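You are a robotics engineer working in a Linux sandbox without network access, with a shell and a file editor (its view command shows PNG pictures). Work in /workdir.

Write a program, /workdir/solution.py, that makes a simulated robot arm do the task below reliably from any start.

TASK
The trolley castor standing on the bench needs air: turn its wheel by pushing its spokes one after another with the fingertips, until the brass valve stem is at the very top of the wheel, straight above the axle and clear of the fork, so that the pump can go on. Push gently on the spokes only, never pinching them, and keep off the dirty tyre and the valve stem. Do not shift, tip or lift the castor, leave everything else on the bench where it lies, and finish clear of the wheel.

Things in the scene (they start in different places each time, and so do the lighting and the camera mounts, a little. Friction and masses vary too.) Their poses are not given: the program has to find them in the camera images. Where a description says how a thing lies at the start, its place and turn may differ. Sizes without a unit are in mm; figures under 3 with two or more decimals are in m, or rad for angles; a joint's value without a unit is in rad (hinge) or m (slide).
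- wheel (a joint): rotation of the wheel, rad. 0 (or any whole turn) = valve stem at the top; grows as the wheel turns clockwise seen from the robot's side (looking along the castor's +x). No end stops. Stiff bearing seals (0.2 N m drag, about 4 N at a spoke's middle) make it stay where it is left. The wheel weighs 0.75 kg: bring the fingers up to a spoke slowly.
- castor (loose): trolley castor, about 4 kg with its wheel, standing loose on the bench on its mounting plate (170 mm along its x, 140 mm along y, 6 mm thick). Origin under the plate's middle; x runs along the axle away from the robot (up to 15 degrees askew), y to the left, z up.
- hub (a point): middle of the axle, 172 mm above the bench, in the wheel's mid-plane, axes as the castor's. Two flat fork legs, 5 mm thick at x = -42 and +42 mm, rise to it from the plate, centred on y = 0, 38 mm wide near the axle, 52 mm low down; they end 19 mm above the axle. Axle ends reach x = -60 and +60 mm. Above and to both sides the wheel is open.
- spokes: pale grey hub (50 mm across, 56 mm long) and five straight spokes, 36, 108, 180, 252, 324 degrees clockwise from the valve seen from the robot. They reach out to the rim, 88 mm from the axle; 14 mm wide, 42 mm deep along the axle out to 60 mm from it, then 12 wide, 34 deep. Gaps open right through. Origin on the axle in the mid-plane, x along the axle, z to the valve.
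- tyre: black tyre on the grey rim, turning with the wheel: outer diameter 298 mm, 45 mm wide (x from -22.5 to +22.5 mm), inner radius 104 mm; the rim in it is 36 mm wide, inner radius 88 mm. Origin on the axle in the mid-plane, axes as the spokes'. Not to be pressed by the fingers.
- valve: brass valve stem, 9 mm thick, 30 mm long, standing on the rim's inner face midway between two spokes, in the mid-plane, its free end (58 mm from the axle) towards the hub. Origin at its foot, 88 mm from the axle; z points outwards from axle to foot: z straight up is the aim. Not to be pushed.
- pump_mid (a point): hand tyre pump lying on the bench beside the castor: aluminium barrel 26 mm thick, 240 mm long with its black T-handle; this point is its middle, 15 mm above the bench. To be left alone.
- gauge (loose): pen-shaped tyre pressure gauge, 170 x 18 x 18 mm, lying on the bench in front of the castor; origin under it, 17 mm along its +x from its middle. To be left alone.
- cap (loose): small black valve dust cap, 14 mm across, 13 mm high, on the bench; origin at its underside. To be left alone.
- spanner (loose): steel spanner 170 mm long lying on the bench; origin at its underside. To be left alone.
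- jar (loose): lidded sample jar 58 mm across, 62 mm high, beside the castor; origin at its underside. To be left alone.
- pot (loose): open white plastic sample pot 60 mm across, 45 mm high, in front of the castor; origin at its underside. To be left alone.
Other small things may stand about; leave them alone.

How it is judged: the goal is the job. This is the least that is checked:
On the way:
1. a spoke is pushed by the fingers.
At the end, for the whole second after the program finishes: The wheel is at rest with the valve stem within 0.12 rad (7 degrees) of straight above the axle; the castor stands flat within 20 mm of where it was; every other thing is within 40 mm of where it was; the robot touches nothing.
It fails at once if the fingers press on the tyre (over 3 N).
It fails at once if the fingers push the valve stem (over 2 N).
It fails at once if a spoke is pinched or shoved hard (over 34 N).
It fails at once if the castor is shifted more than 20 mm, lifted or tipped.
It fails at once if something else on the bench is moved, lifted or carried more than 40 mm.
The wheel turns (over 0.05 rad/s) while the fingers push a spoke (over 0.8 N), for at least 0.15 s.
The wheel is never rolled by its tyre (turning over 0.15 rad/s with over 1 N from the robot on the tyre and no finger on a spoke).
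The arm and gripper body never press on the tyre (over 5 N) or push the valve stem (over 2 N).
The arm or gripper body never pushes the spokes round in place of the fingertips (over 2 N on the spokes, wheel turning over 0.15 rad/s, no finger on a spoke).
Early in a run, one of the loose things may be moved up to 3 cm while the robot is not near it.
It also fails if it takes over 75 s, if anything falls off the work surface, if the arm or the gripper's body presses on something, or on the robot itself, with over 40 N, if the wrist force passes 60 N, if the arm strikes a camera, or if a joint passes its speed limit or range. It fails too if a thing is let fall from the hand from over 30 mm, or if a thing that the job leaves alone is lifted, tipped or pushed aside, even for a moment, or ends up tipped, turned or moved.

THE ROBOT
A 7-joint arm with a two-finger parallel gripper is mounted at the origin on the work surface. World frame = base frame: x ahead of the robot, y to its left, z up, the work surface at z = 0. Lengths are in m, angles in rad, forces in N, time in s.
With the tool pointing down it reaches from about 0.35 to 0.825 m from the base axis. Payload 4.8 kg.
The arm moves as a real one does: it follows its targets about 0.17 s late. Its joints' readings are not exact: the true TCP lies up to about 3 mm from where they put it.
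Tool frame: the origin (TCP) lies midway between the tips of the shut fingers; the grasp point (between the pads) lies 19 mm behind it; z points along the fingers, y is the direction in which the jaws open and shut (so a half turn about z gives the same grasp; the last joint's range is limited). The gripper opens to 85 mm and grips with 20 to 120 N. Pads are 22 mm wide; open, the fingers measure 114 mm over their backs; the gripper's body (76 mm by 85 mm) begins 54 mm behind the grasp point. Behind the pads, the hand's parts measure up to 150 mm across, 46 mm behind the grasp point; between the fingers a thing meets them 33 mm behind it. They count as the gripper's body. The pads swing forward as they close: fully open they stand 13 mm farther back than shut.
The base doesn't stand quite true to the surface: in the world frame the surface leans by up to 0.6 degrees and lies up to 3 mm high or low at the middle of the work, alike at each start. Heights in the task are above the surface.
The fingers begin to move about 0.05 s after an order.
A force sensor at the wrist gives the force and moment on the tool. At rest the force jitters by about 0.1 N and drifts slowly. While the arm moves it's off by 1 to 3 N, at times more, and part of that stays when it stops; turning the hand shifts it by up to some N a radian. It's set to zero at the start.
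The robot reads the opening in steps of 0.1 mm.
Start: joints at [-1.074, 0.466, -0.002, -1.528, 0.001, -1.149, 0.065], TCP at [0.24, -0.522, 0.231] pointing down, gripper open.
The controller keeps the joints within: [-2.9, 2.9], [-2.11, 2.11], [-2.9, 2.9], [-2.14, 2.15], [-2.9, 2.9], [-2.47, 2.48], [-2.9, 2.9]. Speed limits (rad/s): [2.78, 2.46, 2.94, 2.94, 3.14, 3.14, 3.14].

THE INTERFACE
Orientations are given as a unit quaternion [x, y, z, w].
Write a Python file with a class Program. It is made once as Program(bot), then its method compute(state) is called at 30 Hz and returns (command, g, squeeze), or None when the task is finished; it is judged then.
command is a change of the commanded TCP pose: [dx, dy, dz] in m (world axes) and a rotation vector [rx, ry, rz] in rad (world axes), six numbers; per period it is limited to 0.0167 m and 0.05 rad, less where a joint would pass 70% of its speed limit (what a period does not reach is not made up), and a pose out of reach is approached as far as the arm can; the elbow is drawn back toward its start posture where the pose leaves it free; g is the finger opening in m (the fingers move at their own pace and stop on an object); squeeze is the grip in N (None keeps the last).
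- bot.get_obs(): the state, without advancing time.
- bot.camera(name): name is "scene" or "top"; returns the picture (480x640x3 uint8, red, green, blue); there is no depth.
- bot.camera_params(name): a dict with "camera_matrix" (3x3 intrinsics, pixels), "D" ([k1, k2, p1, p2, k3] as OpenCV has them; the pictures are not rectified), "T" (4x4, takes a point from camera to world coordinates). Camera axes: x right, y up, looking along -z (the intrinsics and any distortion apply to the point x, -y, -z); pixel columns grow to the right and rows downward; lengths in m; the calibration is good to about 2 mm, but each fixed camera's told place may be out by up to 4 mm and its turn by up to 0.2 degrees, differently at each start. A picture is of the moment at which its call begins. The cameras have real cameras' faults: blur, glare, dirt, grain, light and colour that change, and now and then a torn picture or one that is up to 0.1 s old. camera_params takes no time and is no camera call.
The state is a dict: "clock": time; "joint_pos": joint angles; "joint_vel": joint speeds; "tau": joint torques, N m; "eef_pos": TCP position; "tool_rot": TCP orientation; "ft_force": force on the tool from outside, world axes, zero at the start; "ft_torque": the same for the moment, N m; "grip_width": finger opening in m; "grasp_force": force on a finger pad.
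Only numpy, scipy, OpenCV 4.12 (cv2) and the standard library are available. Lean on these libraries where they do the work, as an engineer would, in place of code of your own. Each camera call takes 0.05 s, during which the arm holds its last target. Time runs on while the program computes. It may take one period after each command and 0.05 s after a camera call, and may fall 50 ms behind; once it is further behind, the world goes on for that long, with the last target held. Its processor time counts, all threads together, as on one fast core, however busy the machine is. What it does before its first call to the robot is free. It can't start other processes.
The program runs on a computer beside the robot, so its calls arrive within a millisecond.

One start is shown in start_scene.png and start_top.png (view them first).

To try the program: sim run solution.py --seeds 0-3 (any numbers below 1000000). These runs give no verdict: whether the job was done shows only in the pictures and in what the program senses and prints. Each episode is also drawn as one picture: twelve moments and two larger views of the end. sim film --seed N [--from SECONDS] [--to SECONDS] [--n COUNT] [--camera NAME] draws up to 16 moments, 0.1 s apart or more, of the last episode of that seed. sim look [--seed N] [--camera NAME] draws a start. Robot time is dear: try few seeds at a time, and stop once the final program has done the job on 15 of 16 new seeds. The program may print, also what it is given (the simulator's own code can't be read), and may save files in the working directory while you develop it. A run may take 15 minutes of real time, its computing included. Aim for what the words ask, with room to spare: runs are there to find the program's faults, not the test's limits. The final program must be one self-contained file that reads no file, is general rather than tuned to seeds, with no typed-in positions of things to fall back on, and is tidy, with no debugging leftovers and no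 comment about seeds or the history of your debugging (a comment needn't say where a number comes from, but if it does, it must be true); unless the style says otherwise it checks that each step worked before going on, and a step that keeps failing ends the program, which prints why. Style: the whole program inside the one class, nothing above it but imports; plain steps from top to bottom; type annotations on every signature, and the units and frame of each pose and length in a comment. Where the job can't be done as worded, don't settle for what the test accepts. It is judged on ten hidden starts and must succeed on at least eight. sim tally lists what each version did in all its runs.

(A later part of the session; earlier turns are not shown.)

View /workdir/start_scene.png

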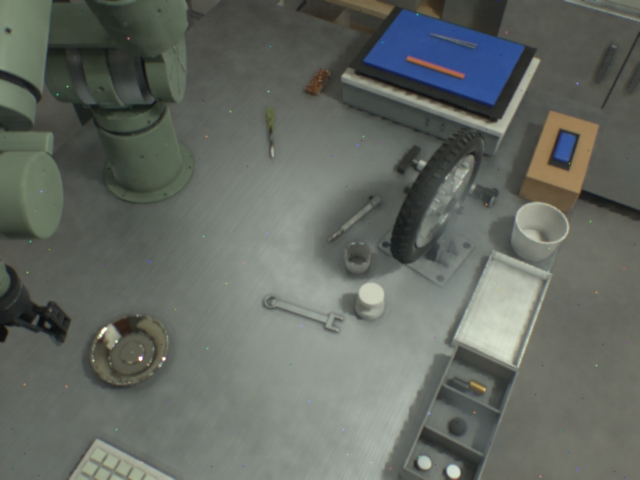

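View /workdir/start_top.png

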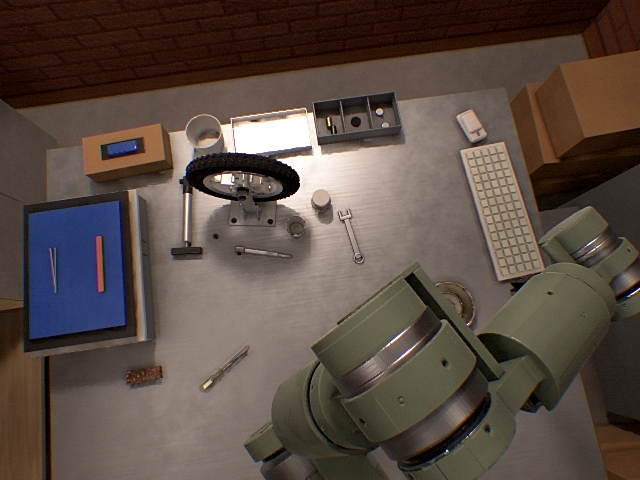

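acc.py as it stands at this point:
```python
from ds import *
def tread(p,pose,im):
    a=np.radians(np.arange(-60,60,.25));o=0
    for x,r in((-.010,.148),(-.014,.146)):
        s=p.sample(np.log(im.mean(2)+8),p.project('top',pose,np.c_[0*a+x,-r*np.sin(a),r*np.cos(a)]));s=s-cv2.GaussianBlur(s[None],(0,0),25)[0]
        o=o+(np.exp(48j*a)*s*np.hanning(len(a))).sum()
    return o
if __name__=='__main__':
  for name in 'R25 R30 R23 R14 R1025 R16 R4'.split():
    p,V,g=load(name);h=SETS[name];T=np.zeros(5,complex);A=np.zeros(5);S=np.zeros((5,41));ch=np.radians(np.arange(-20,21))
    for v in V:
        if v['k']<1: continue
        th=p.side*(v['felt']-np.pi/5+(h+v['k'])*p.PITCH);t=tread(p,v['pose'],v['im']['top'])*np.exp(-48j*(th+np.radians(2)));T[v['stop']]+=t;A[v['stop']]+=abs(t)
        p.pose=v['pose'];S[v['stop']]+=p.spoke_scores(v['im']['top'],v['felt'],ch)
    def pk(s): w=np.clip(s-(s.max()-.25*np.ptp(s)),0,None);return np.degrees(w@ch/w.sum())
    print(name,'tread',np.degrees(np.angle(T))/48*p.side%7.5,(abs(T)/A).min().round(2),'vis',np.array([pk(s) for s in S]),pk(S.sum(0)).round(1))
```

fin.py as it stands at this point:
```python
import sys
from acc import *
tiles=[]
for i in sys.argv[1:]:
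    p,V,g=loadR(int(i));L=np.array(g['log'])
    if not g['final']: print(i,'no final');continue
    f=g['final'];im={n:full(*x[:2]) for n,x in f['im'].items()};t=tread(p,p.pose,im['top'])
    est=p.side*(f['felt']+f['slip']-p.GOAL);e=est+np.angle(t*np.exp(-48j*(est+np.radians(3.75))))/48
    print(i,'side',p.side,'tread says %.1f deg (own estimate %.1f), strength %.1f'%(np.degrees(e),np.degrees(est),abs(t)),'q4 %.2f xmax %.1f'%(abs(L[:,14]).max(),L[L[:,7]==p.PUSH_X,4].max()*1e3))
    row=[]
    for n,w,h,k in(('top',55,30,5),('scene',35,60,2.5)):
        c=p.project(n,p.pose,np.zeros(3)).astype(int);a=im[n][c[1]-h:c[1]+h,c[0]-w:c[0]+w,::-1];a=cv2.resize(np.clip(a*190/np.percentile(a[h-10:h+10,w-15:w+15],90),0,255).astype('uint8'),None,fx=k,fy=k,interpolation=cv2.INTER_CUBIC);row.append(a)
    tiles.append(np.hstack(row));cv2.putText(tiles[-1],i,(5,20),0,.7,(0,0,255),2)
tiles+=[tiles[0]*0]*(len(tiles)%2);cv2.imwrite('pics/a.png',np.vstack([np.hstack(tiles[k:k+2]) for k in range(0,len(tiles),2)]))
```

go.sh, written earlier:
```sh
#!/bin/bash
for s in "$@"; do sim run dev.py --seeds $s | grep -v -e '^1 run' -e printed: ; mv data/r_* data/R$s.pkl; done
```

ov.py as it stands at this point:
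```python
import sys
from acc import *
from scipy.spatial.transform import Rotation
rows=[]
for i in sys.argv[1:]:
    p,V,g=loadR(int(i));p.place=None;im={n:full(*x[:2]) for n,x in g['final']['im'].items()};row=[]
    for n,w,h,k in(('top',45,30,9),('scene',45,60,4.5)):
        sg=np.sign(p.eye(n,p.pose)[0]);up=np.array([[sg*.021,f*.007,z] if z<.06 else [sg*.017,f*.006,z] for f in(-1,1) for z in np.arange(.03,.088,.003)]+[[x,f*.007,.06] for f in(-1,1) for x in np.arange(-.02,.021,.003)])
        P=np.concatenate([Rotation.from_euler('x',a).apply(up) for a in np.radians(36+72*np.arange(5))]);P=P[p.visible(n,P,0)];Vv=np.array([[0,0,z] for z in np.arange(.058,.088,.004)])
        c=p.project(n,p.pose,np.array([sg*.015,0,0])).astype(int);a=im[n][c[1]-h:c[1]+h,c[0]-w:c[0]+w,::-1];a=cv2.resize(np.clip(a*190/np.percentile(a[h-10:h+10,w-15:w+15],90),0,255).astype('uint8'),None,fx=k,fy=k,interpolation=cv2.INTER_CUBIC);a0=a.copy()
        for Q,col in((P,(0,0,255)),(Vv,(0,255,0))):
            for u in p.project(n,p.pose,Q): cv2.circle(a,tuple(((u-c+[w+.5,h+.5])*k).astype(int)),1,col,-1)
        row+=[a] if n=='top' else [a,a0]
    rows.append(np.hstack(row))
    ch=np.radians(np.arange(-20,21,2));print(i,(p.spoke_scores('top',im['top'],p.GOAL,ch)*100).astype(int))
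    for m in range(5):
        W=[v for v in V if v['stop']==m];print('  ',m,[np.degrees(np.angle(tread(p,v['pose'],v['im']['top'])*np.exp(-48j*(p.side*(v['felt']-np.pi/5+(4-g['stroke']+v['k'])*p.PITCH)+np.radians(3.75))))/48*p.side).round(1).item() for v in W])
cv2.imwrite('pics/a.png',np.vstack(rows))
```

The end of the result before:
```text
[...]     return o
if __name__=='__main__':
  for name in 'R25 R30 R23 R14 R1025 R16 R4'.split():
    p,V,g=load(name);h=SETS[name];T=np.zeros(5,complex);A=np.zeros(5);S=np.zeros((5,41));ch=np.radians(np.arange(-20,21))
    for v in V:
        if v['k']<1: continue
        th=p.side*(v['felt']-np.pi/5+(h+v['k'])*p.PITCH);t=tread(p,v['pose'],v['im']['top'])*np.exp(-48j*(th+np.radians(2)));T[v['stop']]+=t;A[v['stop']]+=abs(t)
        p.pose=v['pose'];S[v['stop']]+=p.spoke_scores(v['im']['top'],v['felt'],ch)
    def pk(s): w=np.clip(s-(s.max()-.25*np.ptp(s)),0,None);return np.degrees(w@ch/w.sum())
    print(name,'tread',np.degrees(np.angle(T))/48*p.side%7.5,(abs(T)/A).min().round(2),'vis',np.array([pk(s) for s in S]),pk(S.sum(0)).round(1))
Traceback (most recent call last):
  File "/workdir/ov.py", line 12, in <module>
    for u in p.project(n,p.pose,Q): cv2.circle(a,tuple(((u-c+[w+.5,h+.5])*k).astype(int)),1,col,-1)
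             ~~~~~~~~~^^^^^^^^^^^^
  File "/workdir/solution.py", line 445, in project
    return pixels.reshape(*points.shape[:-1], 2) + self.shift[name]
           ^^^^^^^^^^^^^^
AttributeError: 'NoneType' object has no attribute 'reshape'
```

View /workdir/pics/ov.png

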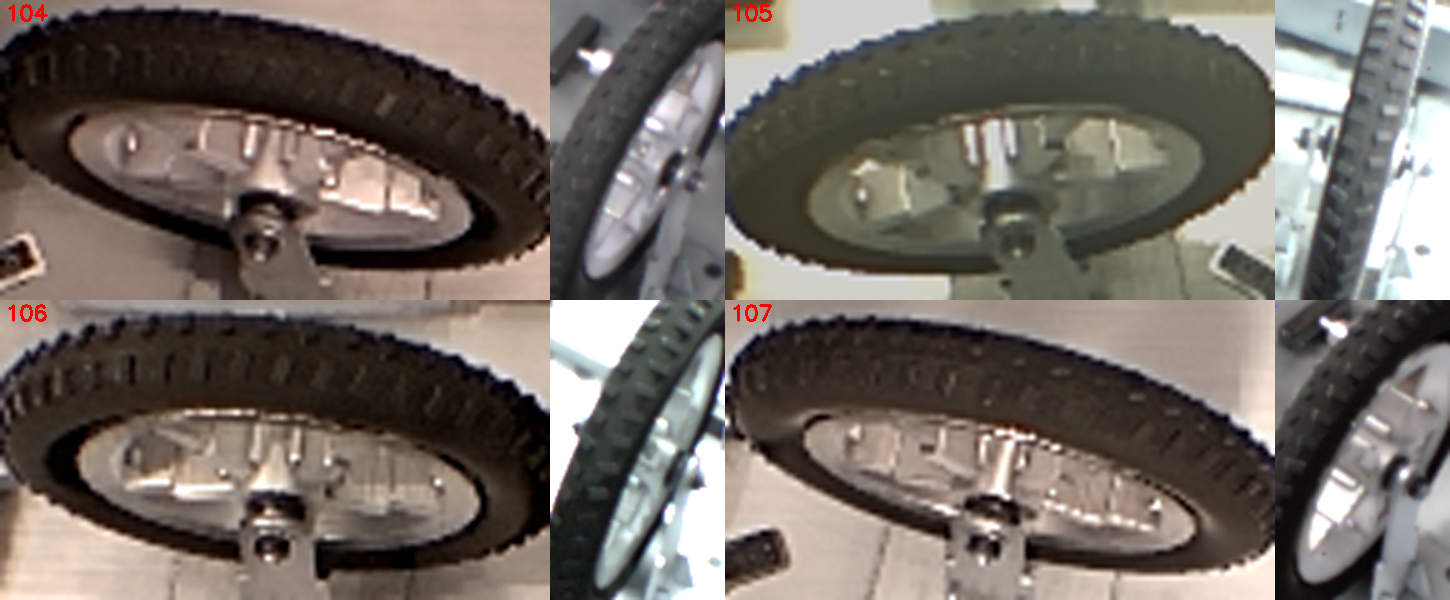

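```bash
cd /workdir && sed -i 's/for u in p.project(n,p.pose,Q):/for u in (p.project(n,p.pose,Q) if len(Q) else []):/' ov.py && cat ds.py && cat > vv.py <<'E'
import sys
from acc import *
# For each run: the views in which the inferred valve is most exposed, beside the same stop one spoke earlier/later.
rows=[]
for i in sys.argv[1:]:
    p,V,g=loadR(int(i));p.place=None;C=[]
    for v in V:
        th=p.side*(v['felt']-np.pi/5+(4-g['stroke']+v['k'])*p.PITCH);p.pose=v['pose']
        S=np.array([r*p.radial(th)+dx*p.AXLE for r in np.arange(.058,.088,.002) for dx in(-.004,0,.004)])
        for n in v['im']:
            vis=p.visible(n,S,th);o=[w for w in V if w['stop']==v['stop'] and w is not v and n in w['im']]
            if o and vis.any():
                hand=p.eye(n,p.pose)[0]<0 and p.side*S[0,1]<-.01
                C.append((vis.sum()*(.1 if hand else 1),v,n,S[vis].mean(0),o,th))
    C.sort(key=lambda c:-c[0]);row=[]
    for s,v,n,P,o,th in C[:6]:
        c=p.project(n,v['pose'],P);k=7;w=14
        crop=lambda im:cv2.getRectSubPix(np.ascontiguousarray(im,'float32'),(2*w,2*w),tuple(c.astype(float)))
        a=crop(v['im'][n]);b=np.median([crop(x['im'][n]) for x in o],0);gain=130/b.mean((0,1));b=b*gain;a=a*130/a.mean((0,1))
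        t=[]
        for x in(a,b):
            m=x.mean(2,keepdims=True);x=m+2.5*cv2.GaussianBlur(x-m,(0,0),.7)
            x=cv2.resize(np.clip(x,0,255).astype('uint8')[...,::-1],None,fx=k,fy=k,interpolation=cv2.INTER_CUBIC);cv2.circle(x,(w*k,w*k),45,(255,0,0),1);t.append(x)
        t=np.vstack(t);cv2.putText(t,f'{i} {n} {np.degrees(th)%360:.0f} n{s:.0f}',(2,14),0,.5,(0,0,255),1);row.append(t)
    row+=[np.zeros((392,196,3),'uint8')]*(6-len(row));rows.append(np.hstack(row))
cv2.imwrite('pics/v.png',np.vstack(rows))
E
python3 vv.py 104 105 106 107
```

View /workdir/pics/v.png

```text
import pickle,numpy as np,cv2
from solution import Program
np.set_printoptions(precision=1,suppress=True,linewidth=200)
class B:
    def __init__(s,l): s.l=l
    def camera_params(s,n): return s.l[n]
def full(c,im):
    f=np.zeros((480,640,3),'float32');f[c[1]:c[1]+im.shape[0],c[0]:c[0]+im.shape[1]]=im;return f
def loadR(i):
    g=pickle.load(open(f'data/R{i}.pkl','rb'));p=Program(B(g['lens']))
    for k in 'shift first_pose pose side along across depth_fix'.split(): setattr(p,k,g[k])
    p.place=np.zeros(3);p.lean_from=g.get('lean_from',np.radians(78))
    return p,[dict(k=v['k'],stop=v['stop'],felt=v['felt'],pose=v['pose'],im={n:full(*x[:2]) for n,x in v['im'].items()}) for v in g['views']],g
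def loadG(i):
    g=pickle.load(open(f'data/G{i}.pkl','rb'));p=Program(B(g['params']));p.side=g['side'];z=g['z'];p.pose=z[:4].copy();p.place=np.zeros(3);V=[]
    c={n:p.project(n,z,np.zeros(3)).astype(int)-[80,90] for n in p.CAMERAS}
    p.pose[2]=.172;I={n:g['I'][n].astype('float32') for n in c};t,s=[p.fit_outline(n,I[n],(6,4,3,2)) for n in c];p.pose=t
    p.shift['scene']=p.project('scene',s,np.zeros(3))-p.project('scene',t,np.zeros(3))
    for j,v in enumerate(g['views'][1:]):
        im={n:full(c[n],np.mean(v[n],0)) for n in c}
        if j%5==0: p.pose=p.fit_outline('top',im['top'],(3,2))
        V.append(dict(k=v['k'],stop=j%5,felt=v['got']+np.radians({3:-9,2:-11,18:-3}[i]),pose=p.pose.copy(),im=im))
    return p,V,g
# gap index of the valve in stroke 0
SETS={'G3':1,'G18':1,'G2':2,'R25':1,'R1025':1,'R16':2,'R30':2,'R23':2,'R14':2,'R4':2}
def load(n): return (loadG if n[0]=='G' else loadR)(int(n[1:]))
```

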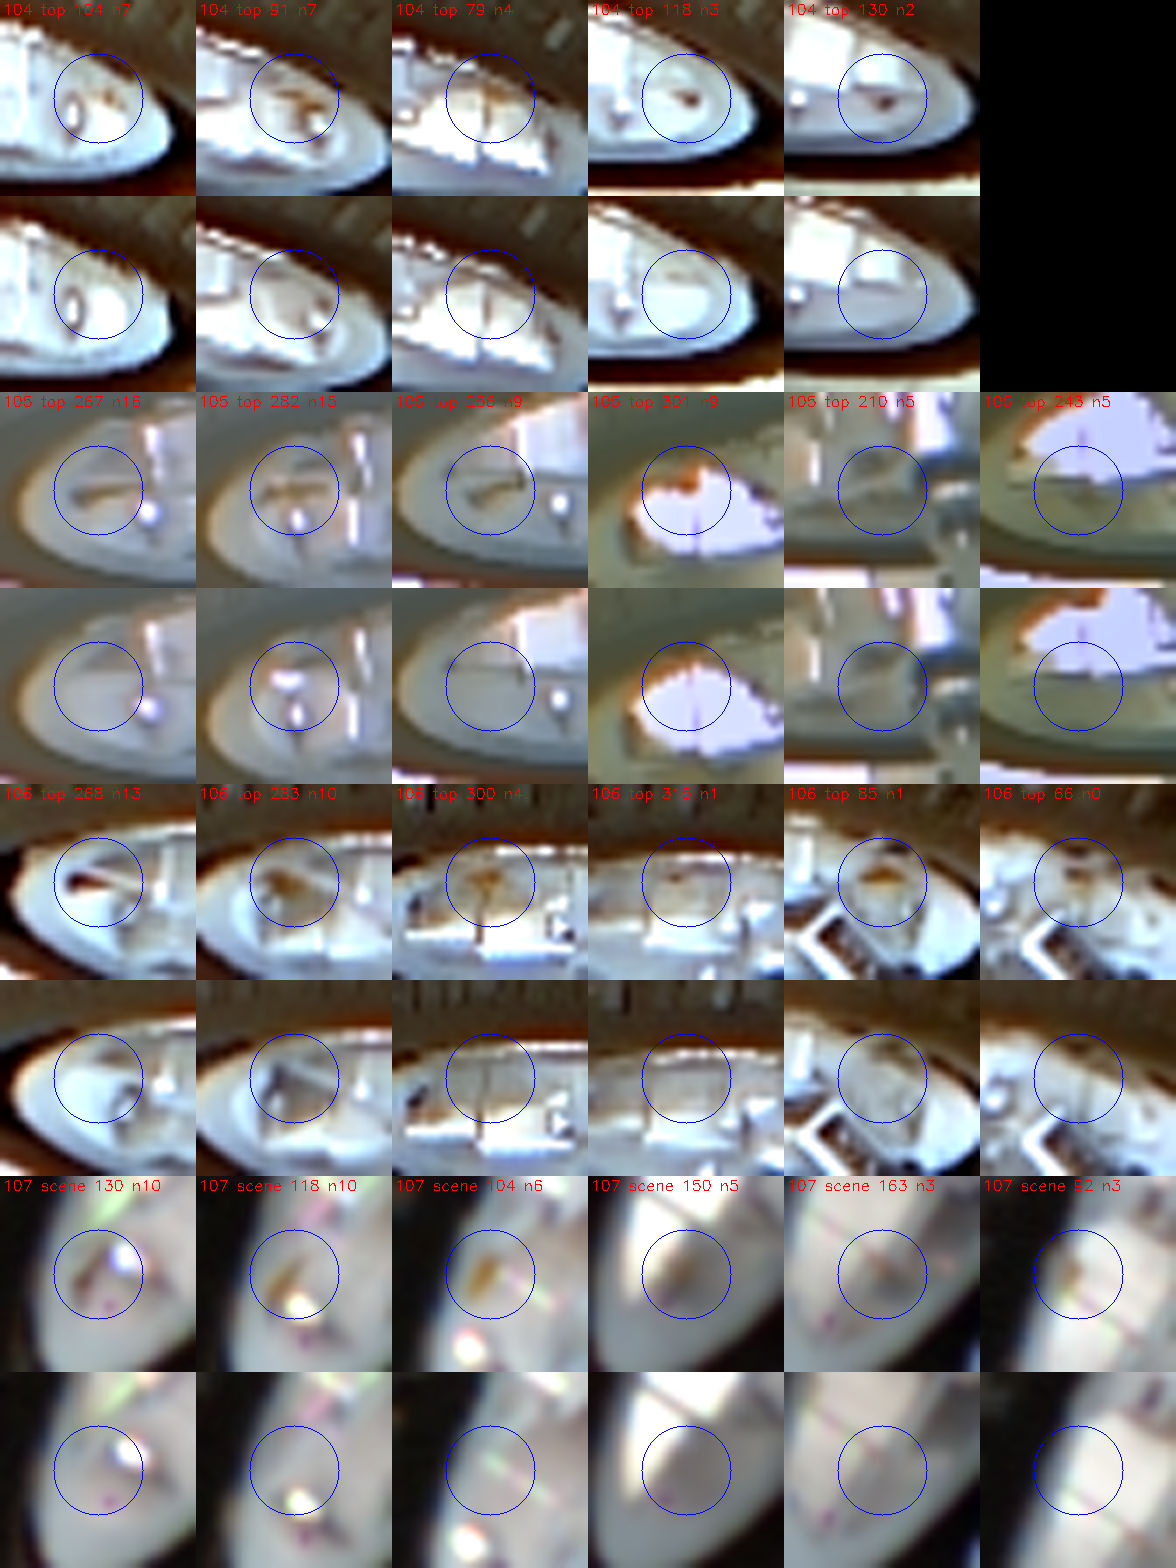

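```bash
cd /workdir && python3 vv.py 100 101 102 103; cp pics/v.png pics/v0.png; ./go.sh 108 109 110 111; python3 fin.py 108 109 110 111; python3 vv.py 108 109 110 111
```

View /workdir/pics/v0.png

View /workdir/pics/v.png

```text
seed 108: ran (57.93 s, 1.8 s of it while the program computed)
  peaks (forces smoothed over 0.04 s; joint_speed as a share of its limit): {'wrist_N': 7.8, 'joint_speed': 0.4}
    Done: valve +0.8 degrees from the top by estimate; its gap led by 8.8 standard deviations.
    seen final 2.8
    pose [ 0.599 -0.056  0.172 -0.314] side -1 lean 53.0 depthfix 2.7 moved [ 0.1 -0.1  0.  -0.2] slip 0.7 contacts [-2.4, -0.1, 0.3, -0.1, 0.3, -0.1, -0.1]
    [(0, 0, 0.0), (1, 4, 2.9), (2, 0, 8.2), (3, 1, 8.8), (4, 2, 8.8), (5, 3, 8.8), (6, 4, 8.8)]
seed 108 drawn, picture: /workdir/pics/film_65_108.png
seed 109: ran (39.31 s, 1.91 s of it while the program computed)
  peaks (forces smoothed over 0.04 s; joint_speed as a share of its limit): {'wrist_N': 8.74, 'joint_speed': 0.4}
    Done: valve -0.3 degrees from the top by estimate; its gap led by 7.4 standard deviations.
    seen final 3.7
    pose [ 0.617 -0.005  0.172 -0.214] side -1 lean 53.0 depthfix 1.2 moved [-0.2 -0.1  0.  -0. ] slip 0.6 contacts [-0.2, -0.3, -0.9]
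    [(0, 0, 0.0), (1, 3, 7.4), (2, 4, 7.4)]
seed 109 drawn, picture: /workdir/pics/film_66_109.png
seed 110: ran (38.13 s, 1.58 s of it while the program computed)
  peaks (forces smoothed over 0.04 s; joint_speed as a share of its limit): {'wrist_N': 7.22, 'joint_speed': 0.34}
    Done: valve -0.5 degrees from the top by estimate; its gap led by 5.5 standard deviations.
    seen final -4.5
    pose [0.629 0.027 0.172 0.318] side 1 lean 47.0 depthfix 3.3 moved [-0.1  0.   0.   0.1] slip -0.8 contacts [5.1, -0.7, -2.0, -2.3]
    [(0, 0, 0.0), (1, 0, 0.0), (2, 3, 5.9), (3, 4, 5.5)]
seed 110 drawn, picture: /workdir/pics/film_67_110.png
seed 111: ran (33.64 s, 1.74 s of it while the program computed)
  peaks (forces smoothed over 0.04 s; joint_speed as a share of its limit): {'wrist_N': 7.83, 'joint_speed': 0.39}
    Done: valve -0.6 degrees from the top by estimate; its gap led by 5.5 standard deviations.
    seen final -2.6
    pose [ 0.566 -0.218  0.172 -0.395] side 1 lean 50.0 depthfix 2.2 moved [0.3 0.1 0.  0.1] slip -0.9 contacts [4.9, -1.6, -2.1]
    [(0, 0, 0.0), (1, 0, 0.0), (2, 4, 5.5)]
seed 111 drawn, picture: /workdir/pics/film_68_111.png
108 side -1 tread says -1.6 deg (own estimate -0.8), strength 2.0 q4 1.93 xmax -9.4
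109 side -1 tread says 2.5 deg (own estimate 0.3), strength 11.6 q4 1.89 xmax -9.4
110 side 1 tread says 0.5 deg (own estimate -0.5), strength 11.7 q4 1.77 xmax -9.7
111 side 1 tread says 2.0 deg (own estimate -0.6), strength 29.3 q4 2.05 xmax -9.3
```

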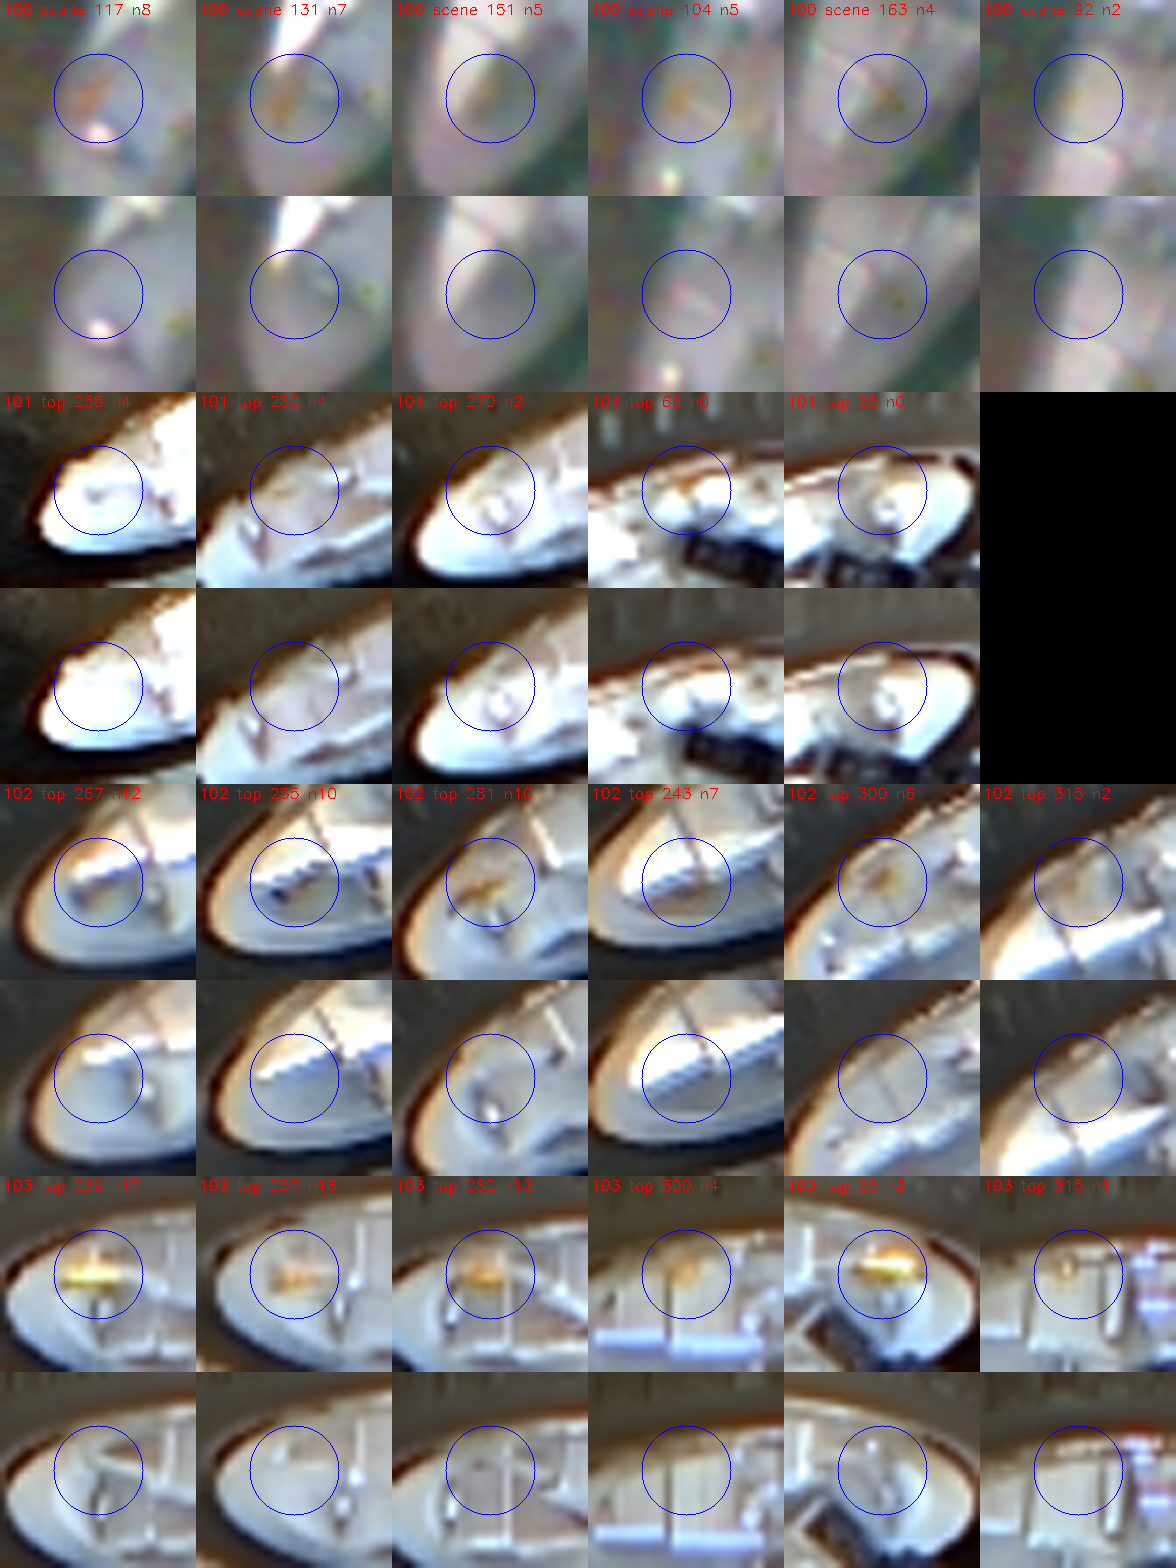

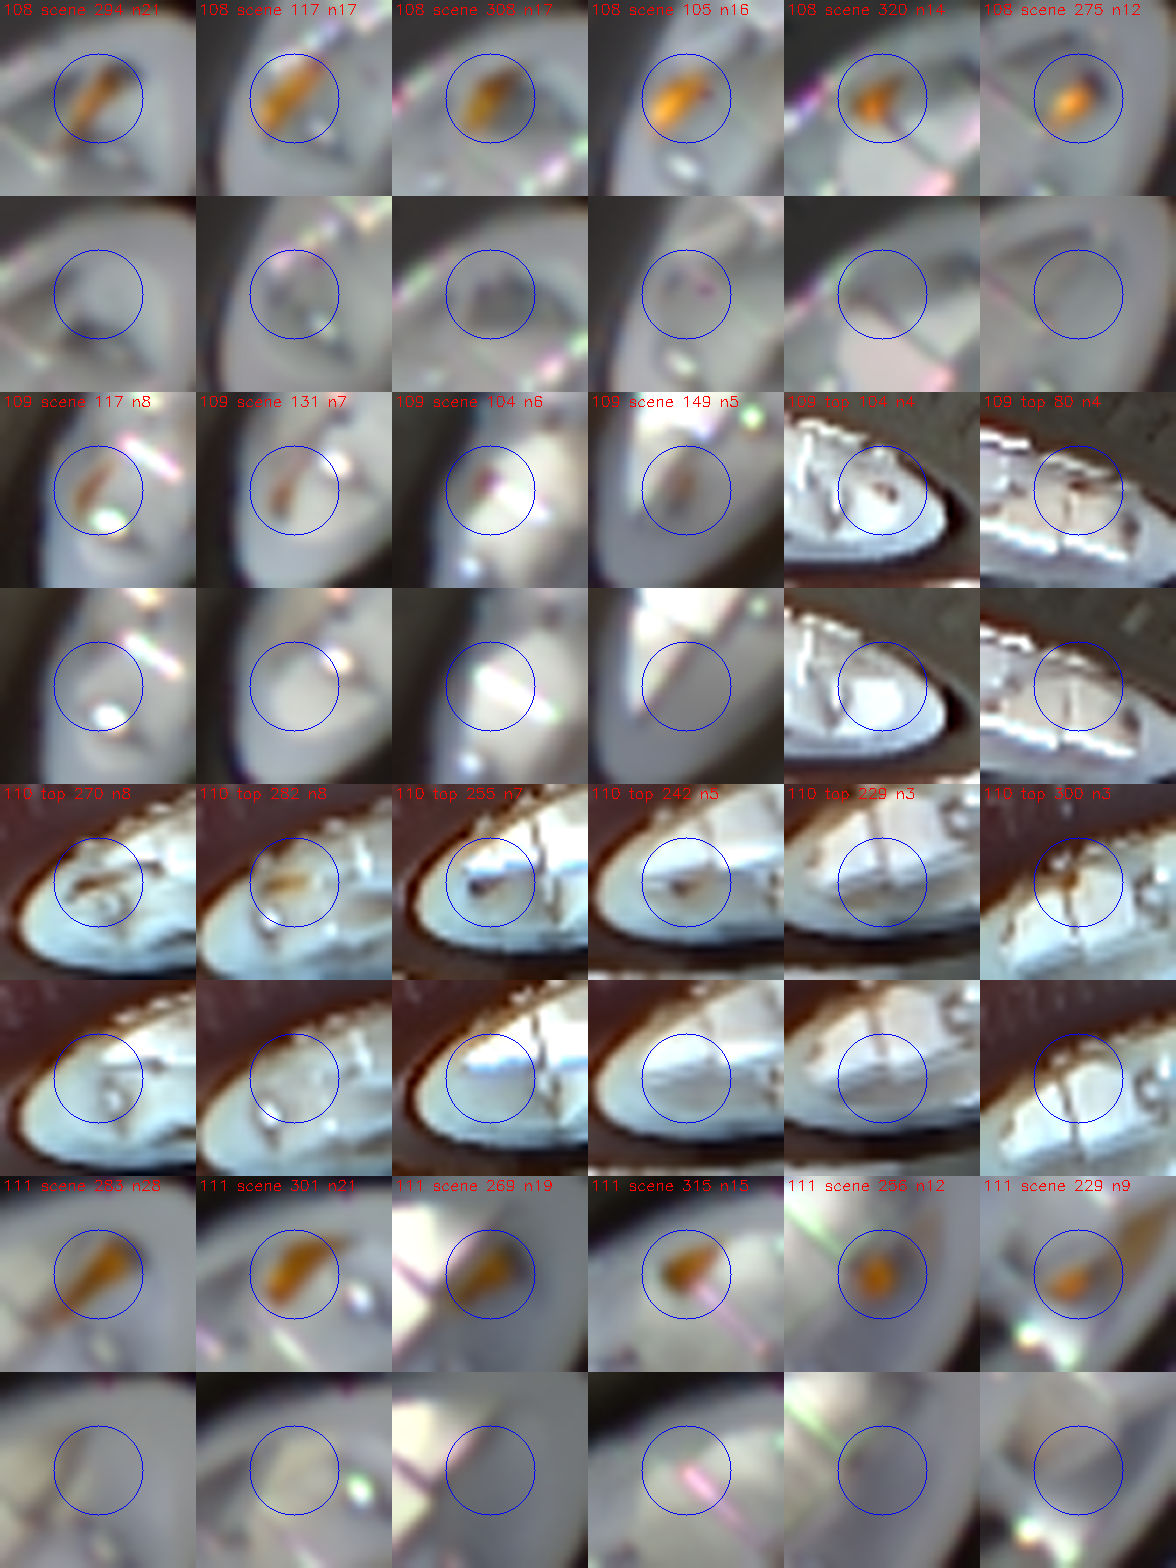

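```bash
cd /workdir && ./go.sh 112 113; python3 fin.py 112 113; python3 vv.py 112 113; sim run solution.py --seeds 114-115; python3 ov.py 104 107 109 111 >/dev/null; cp pics/a.png pics/ov.png
```

View /workdir/pics/v.png

View /workdir/pics/ov.png

```text
seed 112: ran (55.63 s, 1.79 s of it while the program computed)
  peaks (forces smoothed over 0.04 s; joint_speed as a share of its limit): {'wrist_N': 11.73, 'joint_speed': 0.37}
    Done: valve +1.0 degrees from the top by estimate; its gap led by 7.5 standard deviations.
    seen final 1.0
    pose [ 0.663  0.093  0.172 -0.314] side -1 lean 53.0 depthfix 1.1 moved [ 0.1 -0.4  0.   0.1] slip -1.6 contacts [-2.2, -4.2, -4.1, -4.4, -5.5, -5.0, -5.1]
    [(0, 0, 0.0), (1, 0, 0.0), (2, 0, 7.2), (3, 1, 7.5), (4, 2, 7.5), (5, 3, 7.5), (6, 4, 7.5)]
seed 112 drawn, picture: /workdir/pics/film_69_112.png
seed 113: ran (35.43 s, 1.56 s of it while the program computed)
  peaks (forces smoothed over 0.04 s; joint_speed as a share of its limit): {'wrist_N': 8.86, 'joint_speed': 0.36}
    Done: valve -0.1 degrees from the top by estimate; its gap led by 5.2 standard deviations.
    seen final -2.1
    pose [ 0.625 -0.1    0.172  0.416] side 1 lean 47.0 depthfix 0.5 moved [0.2 0.1 0.  0.1] slip -0.9 contacts [2.2, -1.1, -0.6]
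    [(0, 0, 0.0), (1, 0, 0.0), (2, 4, 5.2)]
seed 113 drawn, picture: /workdir/pics/film_70_113.png
112 side -1 tread says -1.9 deg (own estimate -1.0), strength 7.0 q4 1.44 xmax -9.1
113 side 1 tread says 0.4 deg (own estimate -0.1), strength 12.9 q4 1.44 xmax -9.9
seed 114: ran (34.64 s, 1.94 s of it while the program computed)
  peaks (forces smoothed over 0.04 s; joint_speed as a share of its limit): {'wrist_N': 7.7, 'joint_speed': 0.33}
  printed:
    Done: valve -0.2 degrees from the top by estimate; its gap led by 4.7 standard deviations.
seed 115: ran (58.99 s, 1.89 s of it while the program computed)
  peaks (forces smoothed over 0.04 s; joint_speed as a share of its limit): {'wrist_N': 9.05, 'joint_speed': 0.42}
  printed:
    Done: valve +1.0 degrees from the top by estimate; its gap led by 5.5 standard deviations.
seed 114 drawn, picture: /workdir/pics/film_72_114.png
seed 115 drawn, picture: /workdir/pics/film_72_115.png
2 run
```

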